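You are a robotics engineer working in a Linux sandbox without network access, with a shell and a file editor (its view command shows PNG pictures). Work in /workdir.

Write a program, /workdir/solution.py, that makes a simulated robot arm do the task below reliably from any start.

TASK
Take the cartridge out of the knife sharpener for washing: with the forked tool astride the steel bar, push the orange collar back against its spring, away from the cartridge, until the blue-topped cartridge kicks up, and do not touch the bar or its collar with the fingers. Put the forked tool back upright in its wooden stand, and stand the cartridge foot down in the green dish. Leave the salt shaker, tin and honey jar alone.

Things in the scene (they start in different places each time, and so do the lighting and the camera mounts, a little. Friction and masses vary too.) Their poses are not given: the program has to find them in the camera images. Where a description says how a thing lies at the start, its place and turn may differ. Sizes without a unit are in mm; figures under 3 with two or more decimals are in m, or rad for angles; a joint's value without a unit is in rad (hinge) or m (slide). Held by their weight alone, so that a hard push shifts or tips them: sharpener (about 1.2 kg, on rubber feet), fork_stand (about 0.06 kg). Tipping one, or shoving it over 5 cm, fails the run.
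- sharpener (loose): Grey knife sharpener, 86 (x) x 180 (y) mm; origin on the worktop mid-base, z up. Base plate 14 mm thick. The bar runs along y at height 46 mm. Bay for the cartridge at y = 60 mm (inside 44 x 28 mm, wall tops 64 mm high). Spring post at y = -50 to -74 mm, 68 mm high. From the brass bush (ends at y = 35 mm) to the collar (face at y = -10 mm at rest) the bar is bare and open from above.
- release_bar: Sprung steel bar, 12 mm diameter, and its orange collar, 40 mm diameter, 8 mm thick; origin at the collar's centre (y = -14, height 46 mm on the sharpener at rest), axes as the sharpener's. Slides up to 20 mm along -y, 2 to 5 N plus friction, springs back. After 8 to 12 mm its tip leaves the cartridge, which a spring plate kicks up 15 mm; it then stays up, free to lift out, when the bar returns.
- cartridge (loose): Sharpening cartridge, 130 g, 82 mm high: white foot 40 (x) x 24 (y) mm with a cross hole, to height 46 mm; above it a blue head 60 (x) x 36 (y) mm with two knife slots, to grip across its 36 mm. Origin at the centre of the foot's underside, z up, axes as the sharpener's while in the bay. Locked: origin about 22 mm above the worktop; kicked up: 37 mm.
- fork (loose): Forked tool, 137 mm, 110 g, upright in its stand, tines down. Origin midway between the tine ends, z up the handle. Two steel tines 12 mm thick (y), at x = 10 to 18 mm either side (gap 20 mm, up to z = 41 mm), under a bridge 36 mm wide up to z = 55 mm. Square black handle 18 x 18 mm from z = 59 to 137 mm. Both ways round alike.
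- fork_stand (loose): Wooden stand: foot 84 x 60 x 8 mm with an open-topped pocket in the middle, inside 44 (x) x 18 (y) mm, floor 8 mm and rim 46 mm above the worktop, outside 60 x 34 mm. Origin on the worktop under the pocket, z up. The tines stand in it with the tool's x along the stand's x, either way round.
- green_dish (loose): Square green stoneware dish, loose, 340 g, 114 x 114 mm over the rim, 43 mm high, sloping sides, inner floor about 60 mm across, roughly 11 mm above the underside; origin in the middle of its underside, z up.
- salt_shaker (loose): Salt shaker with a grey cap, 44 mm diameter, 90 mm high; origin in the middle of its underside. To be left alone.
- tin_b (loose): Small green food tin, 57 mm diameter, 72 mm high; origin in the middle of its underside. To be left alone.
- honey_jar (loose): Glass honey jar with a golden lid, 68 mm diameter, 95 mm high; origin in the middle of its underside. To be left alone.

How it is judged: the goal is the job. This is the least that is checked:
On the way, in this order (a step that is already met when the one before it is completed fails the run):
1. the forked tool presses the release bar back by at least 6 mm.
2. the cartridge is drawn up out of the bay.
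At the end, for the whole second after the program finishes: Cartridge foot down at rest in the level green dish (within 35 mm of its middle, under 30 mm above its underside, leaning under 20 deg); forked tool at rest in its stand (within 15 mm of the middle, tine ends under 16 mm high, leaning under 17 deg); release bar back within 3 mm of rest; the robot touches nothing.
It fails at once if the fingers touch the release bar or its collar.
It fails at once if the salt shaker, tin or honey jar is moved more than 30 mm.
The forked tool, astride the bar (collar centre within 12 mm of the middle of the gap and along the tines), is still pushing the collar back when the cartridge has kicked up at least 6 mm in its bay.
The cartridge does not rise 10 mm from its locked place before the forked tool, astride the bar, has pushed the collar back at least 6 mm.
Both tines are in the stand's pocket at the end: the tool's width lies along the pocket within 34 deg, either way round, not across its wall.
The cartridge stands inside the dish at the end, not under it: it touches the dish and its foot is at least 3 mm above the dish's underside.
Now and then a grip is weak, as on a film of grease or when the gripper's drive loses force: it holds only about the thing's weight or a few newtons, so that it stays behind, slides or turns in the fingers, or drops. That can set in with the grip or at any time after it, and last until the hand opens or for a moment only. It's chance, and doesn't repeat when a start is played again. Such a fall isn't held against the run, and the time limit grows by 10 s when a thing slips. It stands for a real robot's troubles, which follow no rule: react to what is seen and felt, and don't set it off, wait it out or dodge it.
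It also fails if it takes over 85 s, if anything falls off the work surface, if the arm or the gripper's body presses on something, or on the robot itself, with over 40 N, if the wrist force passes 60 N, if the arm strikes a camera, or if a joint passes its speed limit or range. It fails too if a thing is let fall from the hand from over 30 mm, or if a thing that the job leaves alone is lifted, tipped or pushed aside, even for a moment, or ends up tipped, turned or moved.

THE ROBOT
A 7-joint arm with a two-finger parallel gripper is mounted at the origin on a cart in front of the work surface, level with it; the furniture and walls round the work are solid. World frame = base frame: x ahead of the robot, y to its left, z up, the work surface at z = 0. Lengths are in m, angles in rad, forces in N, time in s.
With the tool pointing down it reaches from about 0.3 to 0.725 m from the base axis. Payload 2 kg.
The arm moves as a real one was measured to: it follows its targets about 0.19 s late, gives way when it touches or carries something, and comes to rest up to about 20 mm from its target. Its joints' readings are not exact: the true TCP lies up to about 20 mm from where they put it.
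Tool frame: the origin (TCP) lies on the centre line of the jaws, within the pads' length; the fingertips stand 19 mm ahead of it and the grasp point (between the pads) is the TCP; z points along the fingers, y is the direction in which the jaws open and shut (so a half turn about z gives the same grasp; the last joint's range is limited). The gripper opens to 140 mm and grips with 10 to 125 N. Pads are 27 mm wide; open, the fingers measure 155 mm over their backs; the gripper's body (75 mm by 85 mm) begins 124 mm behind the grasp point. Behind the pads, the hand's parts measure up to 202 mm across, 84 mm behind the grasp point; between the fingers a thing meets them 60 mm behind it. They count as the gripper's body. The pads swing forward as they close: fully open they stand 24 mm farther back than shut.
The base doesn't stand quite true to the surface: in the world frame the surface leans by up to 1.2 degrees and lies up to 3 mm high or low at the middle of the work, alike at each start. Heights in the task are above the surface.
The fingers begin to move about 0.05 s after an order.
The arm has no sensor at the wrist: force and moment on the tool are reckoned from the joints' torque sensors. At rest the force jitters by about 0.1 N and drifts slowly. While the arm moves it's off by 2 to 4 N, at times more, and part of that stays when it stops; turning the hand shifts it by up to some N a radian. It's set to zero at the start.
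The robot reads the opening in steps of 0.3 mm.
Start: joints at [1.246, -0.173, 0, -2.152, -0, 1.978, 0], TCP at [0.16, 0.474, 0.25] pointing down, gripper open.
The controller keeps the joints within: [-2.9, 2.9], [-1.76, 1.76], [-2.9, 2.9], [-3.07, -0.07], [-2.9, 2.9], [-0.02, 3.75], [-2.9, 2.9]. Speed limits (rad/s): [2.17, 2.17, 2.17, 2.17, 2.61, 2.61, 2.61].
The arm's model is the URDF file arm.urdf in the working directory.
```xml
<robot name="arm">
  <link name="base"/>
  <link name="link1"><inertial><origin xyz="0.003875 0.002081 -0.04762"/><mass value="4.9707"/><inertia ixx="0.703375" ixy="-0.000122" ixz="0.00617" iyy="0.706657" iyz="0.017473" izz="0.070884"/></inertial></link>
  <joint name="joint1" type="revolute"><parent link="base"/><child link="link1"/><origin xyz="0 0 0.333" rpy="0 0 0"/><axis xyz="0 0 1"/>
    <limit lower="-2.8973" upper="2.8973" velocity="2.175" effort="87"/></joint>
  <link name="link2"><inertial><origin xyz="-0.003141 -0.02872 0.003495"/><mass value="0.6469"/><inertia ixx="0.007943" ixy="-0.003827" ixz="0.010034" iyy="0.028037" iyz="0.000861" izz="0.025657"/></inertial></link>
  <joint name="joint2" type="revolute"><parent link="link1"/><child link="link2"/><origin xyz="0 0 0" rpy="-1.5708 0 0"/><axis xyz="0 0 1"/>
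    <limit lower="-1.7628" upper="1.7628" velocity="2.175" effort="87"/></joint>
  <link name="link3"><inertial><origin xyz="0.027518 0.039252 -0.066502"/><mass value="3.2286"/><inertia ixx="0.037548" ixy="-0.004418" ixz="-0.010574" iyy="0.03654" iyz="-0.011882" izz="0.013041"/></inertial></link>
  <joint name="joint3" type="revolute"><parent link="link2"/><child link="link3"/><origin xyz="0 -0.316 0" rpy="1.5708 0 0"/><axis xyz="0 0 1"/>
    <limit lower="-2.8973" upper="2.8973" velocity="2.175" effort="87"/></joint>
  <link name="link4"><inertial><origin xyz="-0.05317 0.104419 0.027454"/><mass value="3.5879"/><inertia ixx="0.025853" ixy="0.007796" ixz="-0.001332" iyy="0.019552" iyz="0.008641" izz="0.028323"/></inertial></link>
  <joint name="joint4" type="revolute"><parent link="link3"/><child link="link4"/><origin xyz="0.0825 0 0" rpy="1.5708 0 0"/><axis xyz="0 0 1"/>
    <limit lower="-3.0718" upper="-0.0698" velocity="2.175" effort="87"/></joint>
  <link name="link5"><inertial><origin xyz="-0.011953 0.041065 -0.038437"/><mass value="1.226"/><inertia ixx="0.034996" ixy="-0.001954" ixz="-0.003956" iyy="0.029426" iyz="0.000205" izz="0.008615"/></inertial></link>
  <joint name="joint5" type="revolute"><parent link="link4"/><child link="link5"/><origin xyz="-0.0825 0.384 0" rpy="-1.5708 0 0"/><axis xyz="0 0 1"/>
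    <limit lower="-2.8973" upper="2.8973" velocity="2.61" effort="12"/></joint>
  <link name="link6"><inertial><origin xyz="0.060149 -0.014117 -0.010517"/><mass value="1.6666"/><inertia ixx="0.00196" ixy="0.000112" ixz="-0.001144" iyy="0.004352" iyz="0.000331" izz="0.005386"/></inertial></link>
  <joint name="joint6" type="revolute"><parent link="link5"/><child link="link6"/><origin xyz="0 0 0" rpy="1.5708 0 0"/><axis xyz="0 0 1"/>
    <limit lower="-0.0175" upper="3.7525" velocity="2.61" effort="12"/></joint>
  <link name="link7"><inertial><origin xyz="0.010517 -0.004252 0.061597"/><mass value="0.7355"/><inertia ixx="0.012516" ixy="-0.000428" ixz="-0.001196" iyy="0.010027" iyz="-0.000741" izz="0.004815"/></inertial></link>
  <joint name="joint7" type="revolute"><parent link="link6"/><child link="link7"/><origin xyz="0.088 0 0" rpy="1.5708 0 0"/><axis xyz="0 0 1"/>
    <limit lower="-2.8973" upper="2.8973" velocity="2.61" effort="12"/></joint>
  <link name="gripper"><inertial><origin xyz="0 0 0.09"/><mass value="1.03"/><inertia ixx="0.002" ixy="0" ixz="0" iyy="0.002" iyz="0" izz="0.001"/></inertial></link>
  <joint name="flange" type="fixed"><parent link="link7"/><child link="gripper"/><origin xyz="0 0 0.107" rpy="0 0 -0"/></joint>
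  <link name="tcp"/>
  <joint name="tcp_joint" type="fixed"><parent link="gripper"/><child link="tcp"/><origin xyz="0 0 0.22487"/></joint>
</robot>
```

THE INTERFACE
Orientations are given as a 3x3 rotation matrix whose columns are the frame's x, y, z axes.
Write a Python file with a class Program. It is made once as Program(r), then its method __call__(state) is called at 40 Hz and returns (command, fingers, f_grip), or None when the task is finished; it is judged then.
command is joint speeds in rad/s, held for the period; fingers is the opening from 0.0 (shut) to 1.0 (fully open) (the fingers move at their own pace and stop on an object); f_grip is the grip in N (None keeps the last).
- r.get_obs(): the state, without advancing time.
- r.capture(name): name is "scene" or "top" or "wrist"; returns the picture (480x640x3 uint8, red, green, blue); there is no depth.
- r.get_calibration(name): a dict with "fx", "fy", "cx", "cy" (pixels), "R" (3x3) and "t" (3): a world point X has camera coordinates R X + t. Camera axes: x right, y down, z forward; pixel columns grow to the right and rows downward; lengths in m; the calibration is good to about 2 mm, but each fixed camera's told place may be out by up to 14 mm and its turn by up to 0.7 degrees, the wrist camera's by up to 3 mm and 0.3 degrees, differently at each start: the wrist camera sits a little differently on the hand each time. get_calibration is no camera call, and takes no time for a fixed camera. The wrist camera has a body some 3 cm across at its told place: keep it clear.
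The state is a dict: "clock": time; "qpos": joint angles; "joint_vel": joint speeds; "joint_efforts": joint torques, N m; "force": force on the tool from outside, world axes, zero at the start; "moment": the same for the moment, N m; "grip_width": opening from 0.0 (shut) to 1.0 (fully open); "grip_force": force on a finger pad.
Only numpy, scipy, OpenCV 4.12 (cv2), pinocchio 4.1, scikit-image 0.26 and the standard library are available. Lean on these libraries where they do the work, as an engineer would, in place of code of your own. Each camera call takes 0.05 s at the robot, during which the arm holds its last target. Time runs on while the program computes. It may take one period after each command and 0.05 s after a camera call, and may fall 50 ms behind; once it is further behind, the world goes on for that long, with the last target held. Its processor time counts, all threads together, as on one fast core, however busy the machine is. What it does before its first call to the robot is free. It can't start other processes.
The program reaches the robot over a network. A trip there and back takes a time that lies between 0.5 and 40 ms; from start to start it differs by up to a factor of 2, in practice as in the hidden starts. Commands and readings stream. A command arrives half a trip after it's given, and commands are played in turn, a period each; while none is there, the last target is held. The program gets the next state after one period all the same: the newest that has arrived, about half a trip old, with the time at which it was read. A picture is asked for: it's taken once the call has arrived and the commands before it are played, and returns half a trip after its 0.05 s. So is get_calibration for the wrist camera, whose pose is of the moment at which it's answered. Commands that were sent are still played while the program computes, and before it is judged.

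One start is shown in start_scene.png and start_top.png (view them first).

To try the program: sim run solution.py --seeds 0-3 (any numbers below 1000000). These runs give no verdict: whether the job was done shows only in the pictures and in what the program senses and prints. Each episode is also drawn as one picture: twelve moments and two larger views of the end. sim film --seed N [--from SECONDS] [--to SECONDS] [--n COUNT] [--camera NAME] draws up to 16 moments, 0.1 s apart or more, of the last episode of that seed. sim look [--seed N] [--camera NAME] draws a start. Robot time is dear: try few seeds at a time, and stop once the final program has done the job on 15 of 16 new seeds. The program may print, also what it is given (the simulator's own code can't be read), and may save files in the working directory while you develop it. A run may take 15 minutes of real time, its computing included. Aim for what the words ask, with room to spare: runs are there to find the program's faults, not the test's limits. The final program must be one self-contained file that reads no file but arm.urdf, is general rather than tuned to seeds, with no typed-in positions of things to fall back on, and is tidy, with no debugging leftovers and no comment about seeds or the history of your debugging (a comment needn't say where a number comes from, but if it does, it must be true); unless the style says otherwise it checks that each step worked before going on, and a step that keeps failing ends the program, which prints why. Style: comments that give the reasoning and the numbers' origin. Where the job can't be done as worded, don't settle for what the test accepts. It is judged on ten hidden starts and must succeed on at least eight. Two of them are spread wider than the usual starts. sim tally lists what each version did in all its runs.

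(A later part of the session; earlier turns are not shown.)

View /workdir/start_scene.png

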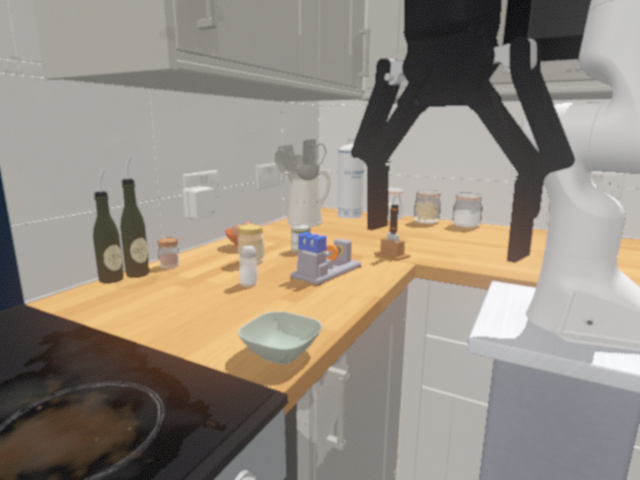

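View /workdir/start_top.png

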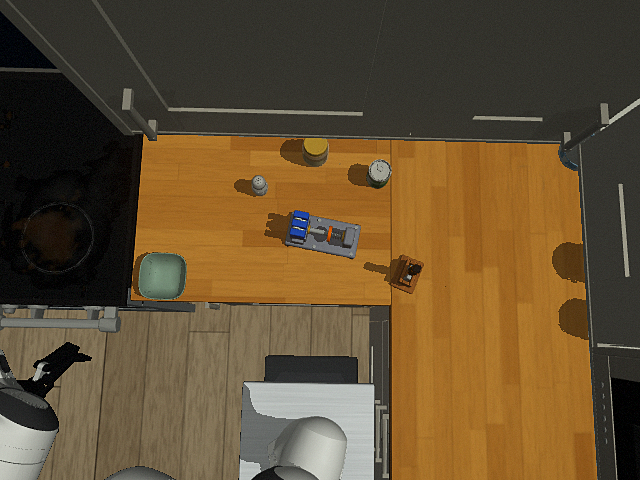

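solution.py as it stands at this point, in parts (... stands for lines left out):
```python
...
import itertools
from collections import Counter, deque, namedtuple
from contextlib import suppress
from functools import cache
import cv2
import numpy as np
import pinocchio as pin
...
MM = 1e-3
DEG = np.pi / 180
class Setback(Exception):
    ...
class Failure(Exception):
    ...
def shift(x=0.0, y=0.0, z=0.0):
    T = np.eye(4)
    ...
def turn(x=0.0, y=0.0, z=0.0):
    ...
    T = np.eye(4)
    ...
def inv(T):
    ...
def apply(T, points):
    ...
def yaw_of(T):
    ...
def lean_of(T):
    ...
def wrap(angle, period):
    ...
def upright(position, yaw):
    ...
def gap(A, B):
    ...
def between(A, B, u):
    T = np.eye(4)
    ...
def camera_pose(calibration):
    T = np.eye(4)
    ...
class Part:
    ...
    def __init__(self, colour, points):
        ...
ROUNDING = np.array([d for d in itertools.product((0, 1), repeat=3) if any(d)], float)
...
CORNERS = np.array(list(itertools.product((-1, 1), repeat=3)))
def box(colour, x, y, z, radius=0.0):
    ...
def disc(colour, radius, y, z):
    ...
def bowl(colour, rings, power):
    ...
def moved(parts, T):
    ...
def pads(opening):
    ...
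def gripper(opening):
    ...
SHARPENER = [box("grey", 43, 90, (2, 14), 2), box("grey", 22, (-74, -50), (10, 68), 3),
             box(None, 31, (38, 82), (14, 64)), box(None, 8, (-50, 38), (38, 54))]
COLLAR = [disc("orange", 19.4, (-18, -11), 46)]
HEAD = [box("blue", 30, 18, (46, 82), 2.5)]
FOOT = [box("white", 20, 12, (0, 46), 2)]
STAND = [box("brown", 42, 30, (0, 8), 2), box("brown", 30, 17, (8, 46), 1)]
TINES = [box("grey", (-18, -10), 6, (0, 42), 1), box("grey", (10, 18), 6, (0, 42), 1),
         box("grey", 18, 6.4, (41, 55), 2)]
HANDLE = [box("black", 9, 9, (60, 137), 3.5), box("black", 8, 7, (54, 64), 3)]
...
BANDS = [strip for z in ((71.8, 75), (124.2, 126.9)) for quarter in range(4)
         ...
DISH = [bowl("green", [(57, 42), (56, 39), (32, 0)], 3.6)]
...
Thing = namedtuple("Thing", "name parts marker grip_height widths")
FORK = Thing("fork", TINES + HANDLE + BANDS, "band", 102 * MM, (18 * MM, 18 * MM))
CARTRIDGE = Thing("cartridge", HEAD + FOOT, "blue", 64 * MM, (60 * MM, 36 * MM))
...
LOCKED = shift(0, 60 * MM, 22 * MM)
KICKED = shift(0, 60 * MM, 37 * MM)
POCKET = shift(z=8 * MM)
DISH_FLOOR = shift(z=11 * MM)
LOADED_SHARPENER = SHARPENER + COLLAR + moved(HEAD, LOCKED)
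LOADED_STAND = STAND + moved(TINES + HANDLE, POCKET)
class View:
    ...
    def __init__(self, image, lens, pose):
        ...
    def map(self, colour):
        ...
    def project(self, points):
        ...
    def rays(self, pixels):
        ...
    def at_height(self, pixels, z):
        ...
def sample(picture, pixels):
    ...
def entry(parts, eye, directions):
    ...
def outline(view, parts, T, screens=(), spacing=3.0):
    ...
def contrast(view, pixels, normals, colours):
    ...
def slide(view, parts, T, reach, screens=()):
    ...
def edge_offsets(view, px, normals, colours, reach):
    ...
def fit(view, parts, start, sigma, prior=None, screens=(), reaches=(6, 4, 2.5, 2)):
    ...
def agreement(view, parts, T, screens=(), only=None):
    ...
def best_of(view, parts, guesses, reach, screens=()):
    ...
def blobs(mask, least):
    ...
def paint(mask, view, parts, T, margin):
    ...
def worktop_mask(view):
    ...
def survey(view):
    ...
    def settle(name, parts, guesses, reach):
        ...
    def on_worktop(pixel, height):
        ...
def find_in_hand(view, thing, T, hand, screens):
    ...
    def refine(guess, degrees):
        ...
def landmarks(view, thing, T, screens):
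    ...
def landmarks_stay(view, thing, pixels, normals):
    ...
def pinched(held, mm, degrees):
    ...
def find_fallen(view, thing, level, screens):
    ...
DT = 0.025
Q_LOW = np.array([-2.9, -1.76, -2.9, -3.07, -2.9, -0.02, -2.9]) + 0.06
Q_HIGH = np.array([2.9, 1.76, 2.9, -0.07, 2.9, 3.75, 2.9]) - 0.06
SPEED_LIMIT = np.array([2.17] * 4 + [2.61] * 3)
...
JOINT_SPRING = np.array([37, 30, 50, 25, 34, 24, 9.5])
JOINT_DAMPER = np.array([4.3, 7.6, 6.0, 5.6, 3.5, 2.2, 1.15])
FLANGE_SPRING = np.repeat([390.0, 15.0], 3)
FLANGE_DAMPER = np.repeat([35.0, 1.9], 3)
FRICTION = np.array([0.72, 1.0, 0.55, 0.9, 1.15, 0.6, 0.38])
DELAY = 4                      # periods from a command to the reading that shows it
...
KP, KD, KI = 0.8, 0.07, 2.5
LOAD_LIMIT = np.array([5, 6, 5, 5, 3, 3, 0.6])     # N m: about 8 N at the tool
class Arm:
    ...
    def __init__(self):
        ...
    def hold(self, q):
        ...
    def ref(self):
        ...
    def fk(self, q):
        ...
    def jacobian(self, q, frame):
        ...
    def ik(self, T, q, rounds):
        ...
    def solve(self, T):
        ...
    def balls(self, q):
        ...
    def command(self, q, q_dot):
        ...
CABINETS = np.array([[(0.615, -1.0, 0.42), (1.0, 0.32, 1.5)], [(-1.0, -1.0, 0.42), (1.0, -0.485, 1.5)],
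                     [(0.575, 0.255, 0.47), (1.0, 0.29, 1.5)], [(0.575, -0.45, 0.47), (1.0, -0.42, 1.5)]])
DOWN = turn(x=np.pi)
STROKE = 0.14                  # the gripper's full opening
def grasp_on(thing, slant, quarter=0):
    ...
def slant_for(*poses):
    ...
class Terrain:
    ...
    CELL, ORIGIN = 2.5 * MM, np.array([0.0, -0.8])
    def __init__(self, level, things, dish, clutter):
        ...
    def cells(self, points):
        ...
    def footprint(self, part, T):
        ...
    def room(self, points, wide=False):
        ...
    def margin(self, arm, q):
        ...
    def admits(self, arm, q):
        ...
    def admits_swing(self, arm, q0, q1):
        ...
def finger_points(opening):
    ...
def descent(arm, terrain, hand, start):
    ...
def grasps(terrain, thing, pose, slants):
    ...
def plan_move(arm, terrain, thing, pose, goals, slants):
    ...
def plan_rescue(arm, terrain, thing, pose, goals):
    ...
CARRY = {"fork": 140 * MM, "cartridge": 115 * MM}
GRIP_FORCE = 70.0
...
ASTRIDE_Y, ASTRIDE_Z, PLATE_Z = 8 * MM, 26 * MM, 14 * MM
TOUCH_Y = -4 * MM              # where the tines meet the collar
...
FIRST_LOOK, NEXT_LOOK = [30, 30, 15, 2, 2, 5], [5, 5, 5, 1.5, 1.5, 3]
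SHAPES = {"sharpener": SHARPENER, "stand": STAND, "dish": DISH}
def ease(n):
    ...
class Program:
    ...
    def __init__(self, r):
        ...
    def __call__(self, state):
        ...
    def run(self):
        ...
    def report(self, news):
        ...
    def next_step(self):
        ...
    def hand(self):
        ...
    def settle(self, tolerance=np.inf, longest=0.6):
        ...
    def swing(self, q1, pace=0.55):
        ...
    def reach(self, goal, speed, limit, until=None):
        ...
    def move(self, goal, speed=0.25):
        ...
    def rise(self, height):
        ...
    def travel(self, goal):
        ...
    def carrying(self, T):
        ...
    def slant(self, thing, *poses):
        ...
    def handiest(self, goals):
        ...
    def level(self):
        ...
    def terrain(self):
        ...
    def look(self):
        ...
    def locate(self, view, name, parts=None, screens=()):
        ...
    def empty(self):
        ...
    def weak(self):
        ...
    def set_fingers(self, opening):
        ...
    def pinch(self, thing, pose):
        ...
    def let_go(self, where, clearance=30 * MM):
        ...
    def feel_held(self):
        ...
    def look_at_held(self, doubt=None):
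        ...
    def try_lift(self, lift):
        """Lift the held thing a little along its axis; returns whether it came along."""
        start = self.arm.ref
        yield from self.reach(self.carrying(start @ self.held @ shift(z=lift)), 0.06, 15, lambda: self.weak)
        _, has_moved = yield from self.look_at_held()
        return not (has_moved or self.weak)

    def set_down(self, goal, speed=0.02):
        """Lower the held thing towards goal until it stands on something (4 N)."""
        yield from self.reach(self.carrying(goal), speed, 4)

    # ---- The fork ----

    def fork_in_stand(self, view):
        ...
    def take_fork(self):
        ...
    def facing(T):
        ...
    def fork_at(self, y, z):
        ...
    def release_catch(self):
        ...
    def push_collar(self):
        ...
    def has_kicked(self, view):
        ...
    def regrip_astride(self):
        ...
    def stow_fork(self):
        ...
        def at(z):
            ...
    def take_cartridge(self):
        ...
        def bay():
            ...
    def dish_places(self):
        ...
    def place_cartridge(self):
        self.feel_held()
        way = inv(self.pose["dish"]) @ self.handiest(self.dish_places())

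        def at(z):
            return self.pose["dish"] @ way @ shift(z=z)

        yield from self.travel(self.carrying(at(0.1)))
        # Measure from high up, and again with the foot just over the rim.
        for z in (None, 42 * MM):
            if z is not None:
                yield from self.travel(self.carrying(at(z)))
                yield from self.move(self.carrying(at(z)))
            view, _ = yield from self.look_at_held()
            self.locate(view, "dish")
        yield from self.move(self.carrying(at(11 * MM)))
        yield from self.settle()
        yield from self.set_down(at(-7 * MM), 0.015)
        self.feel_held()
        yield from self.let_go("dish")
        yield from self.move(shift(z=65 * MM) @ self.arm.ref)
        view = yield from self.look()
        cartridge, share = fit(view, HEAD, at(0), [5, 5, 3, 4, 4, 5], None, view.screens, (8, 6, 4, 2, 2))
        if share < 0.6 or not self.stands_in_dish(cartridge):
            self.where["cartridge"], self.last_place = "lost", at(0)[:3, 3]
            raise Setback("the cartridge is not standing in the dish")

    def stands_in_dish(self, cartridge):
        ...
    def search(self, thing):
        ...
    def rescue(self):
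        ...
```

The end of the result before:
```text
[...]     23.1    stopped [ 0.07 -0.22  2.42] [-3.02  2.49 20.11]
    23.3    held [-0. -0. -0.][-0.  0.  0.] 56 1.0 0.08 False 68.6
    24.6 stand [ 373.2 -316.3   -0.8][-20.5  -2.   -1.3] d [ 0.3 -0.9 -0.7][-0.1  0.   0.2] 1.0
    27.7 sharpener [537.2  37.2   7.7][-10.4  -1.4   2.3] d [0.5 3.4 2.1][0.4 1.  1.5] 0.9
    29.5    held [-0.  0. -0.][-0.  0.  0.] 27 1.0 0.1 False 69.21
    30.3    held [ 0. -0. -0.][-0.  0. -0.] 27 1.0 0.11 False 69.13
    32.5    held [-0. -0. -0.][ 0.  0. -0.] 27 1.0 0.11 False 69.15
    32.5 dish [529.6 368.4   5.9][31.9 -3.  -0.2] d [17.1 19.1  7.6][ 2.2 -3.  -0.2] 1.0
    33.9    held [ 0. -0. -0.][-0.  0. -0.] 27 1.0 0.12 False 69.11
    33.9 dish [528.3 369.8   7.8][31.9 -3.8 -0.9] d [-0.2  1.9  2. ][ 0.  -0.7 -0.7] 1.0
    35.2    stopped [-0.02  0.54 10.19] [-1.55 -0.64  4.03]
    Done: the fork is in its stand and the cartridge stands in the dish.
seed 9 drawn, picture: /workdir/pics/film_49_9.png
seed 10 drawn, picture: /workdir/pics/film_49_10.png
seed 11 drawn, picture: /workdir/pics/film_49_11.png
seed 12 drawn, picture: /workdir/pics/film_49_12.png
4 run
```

```bash
cd /workdir; sed -i 's/def set_down(self, goal, speed=0.02)/def set_down(self, goal, speed=0.013)/; s/self.set_down(at(-7 \* MM), 0.015)/self.set_down(at(-7 * MM))/' task.py
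cat > inj.py <<'E'
_P3=Program
class Program(_P3):
    n_inj=None
    def __call__(s,st):
        out=super().__call__(st)
        if out is None: return None
        if s.n_inj is None and s.thing is not None and s.thing.name==INJ[0]:
            T=s.hand@s.held;L={k:(inv(v)@T)[:3,3]*1000 for k,v in s.pose.items()};d={k:np.hypot(*v[:2]) for k,v in L.items()}
            if eval(INJ[1],dict(L=L,d=d,s=s,np=np)): s.n_inj=INJ[2]; s.say('INJECT',T)
        if s.n_inj:
            s.n_inj-=1; return out[0],(s.width+INJ[3]*MM)/STROKE,out[2]
        return out
_pr=plan_rescue
def plan_rescue(arm,te,thing,pose,goals):
    t=_tm.process_time();r=_pr(arm,te,thing,pose,goals)
    f=lambda x:str(np.round(x[:3,3]*1000))+str(np.round(x[:3,2],2))+str(np.round(x[:3,0],2))
    print('PLAN',f(pose),None if r is None else ('hand',f(r[0]),'goal',f(r[3])),round(_tm.process_time()-t,2));return r
E
cat > inj.sh <<'E'
#!/bin/bash
# seed, INJ tuple
cd /workdir
cat head.py vis.py find.py arm.py plan.py task.py > solution.py
(cat solution.py wrap.py; echo "INJ=$2"; cat inj.py) > inj_$1.py
sim run inj_$1.py --seeds $1 > o$1.txt
f=$(grep -o 'd/run_[0-9]*.pkl' o$1.txt); mv $f d/s$1.pkl; rm inj_$1.py
grep -v d/run_ o$1.txt | awk 'NR<3 || /INJECT/ {p=(NR>2); print; next} p' | grep -v 'held .* 1.0 0.[0-9]* False'; rm o$1.txt
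E
chmod +x inj.sh
./inj.sh 13 "('fork','d[\"stand\"]>110',8,12)"; ./inj.sh 14 "('cartridge','d[\"sharpener\"]>170',8,12)"
```

```text
seed 13: ran (22.61 s, 0.73 s of it while the program computed)
  peaks (forces smoothed over 0.04 s; joint_speed as a share of its limit): {'wrist_N': 3.97, 'joint_speed': 0.55}
    7.1 INJECT [489.5 195.3 141.8][-8.6 -1.   0.4]
    8.2 s: release_catch: the fork has left the fingers.
    10.6 sharpener [579.2 -61.1   4.5][-8.  -2.  -0.4] d [10.  -5.2  3.6][ 1.8 -2.  -0.4] 0.84
    PLAN [464.  52.  -7.][-0.36 -0.82  0.44][ 0.93 -0.33  0.14] ('hand', '[427. -32.  38.][ 0.28  0.41 -0.87][-0.23 -0.85 -0.47]', 'goal', '[455. 306.  10.][-0.03 -0.01  1.  ][-0.99  0.13 -0.03]') 0.04
    15.9 s: rescue: no firm grip on the fork.
    Stopped: the fork is nowhere to be seen.
seed 13 drawn, picture: /workdir/pics/film_50_13.png
1 run
seed 14: ran (72.6 s, 0.69 s of it while the program computed)
  peaks (forces smoothed over 0.04 s; joint_speed as a share of its limit): {'wrist_N': 13.94, 'joint_speed': 0.55}
    31.9 INJECT [543.7 201.4 118.1][30.  -0.6  0.6]
    32.6 s: place_cartridge: the cartridge has left the fingers.
    PLAN [386. 122.  21.][1.   0.08 0.02][-0.08  0.99  0.07] ('hand', '[450. 127.  23.][ 0.01  0.07 -1.  ][1.   0.08 0.02]', 'goal', '[458.  77.  21.][-0.17  0.98  0.  ][-0.98 -0.17  0.  ]') 0.05
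    45.9    stopped [0.26 0.26 6.9 ] [-3.85  1.22 11.79]
    50.0 sharpener [571.3  34.9   6.5][16.5  0.1 -0.2] d [ 5.2  2.3 -1.9][-0.5  1.  -1.5] 0.96
    PLAN [461.  71.  23.][-0.13  0.99 -0.08][-0.99 -0.13 -0.05] ('hand', '[453. 134.  26.][ 0.13 -0.75 -0.64][-0.05  0.64 -0.76]', 'goal', '[539. 327.   9.][0. 0. 1.][0. 1. 0.]') 0.02
    62.0 dish [554.2 354.2   6.2][-11.8  -1.5  -0.1] d [ 7.5 30.3  8.7][ 4.  -1.5 -0.1] 1.0
    63.5 dish [554.3 354.1   6.7][-12.4  -1.5  -0.5] d [ 0.2 -0.1  0.4][-0.6 -0.  -0.4] 0.88
    65.0    stopped [0.15 0.03 9.76] [-2.51  2.41  4.37]
    66.2 s: place_cartridge: the cartridge is not standing in the dish.
    Stopped: the cartridge is nowhere to be seen.
seed 14 drawn, picture: /workdir/pics/film_51_14.png
1 run
```

```bash
cd /workdir; python3 - <<'E'
exec(open('v.py').read().split("if __name")[0])
ims=[]
for s,t0 in((13,8.5),(14,33)):
  D=load(s)
  for i,v in enumerate(D['V']):
    st=D['views'][i][3]
    if st and st['clock']>t0:
        im=np.ascontiguousarray(v.image[...,::-1]);cv2.putText(im,f"{s}:{i} {st['clock']:.1f}",(5,20),0,.7,(0,255,0),2);ims.append(cv2.resize(im,None,fx=.75,fy=.75,interpolation=cv2.INTER_AREA))
grid(ims,4)
E
```

View /workdir/m.png

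View /workdir/pics/film_51_14.png

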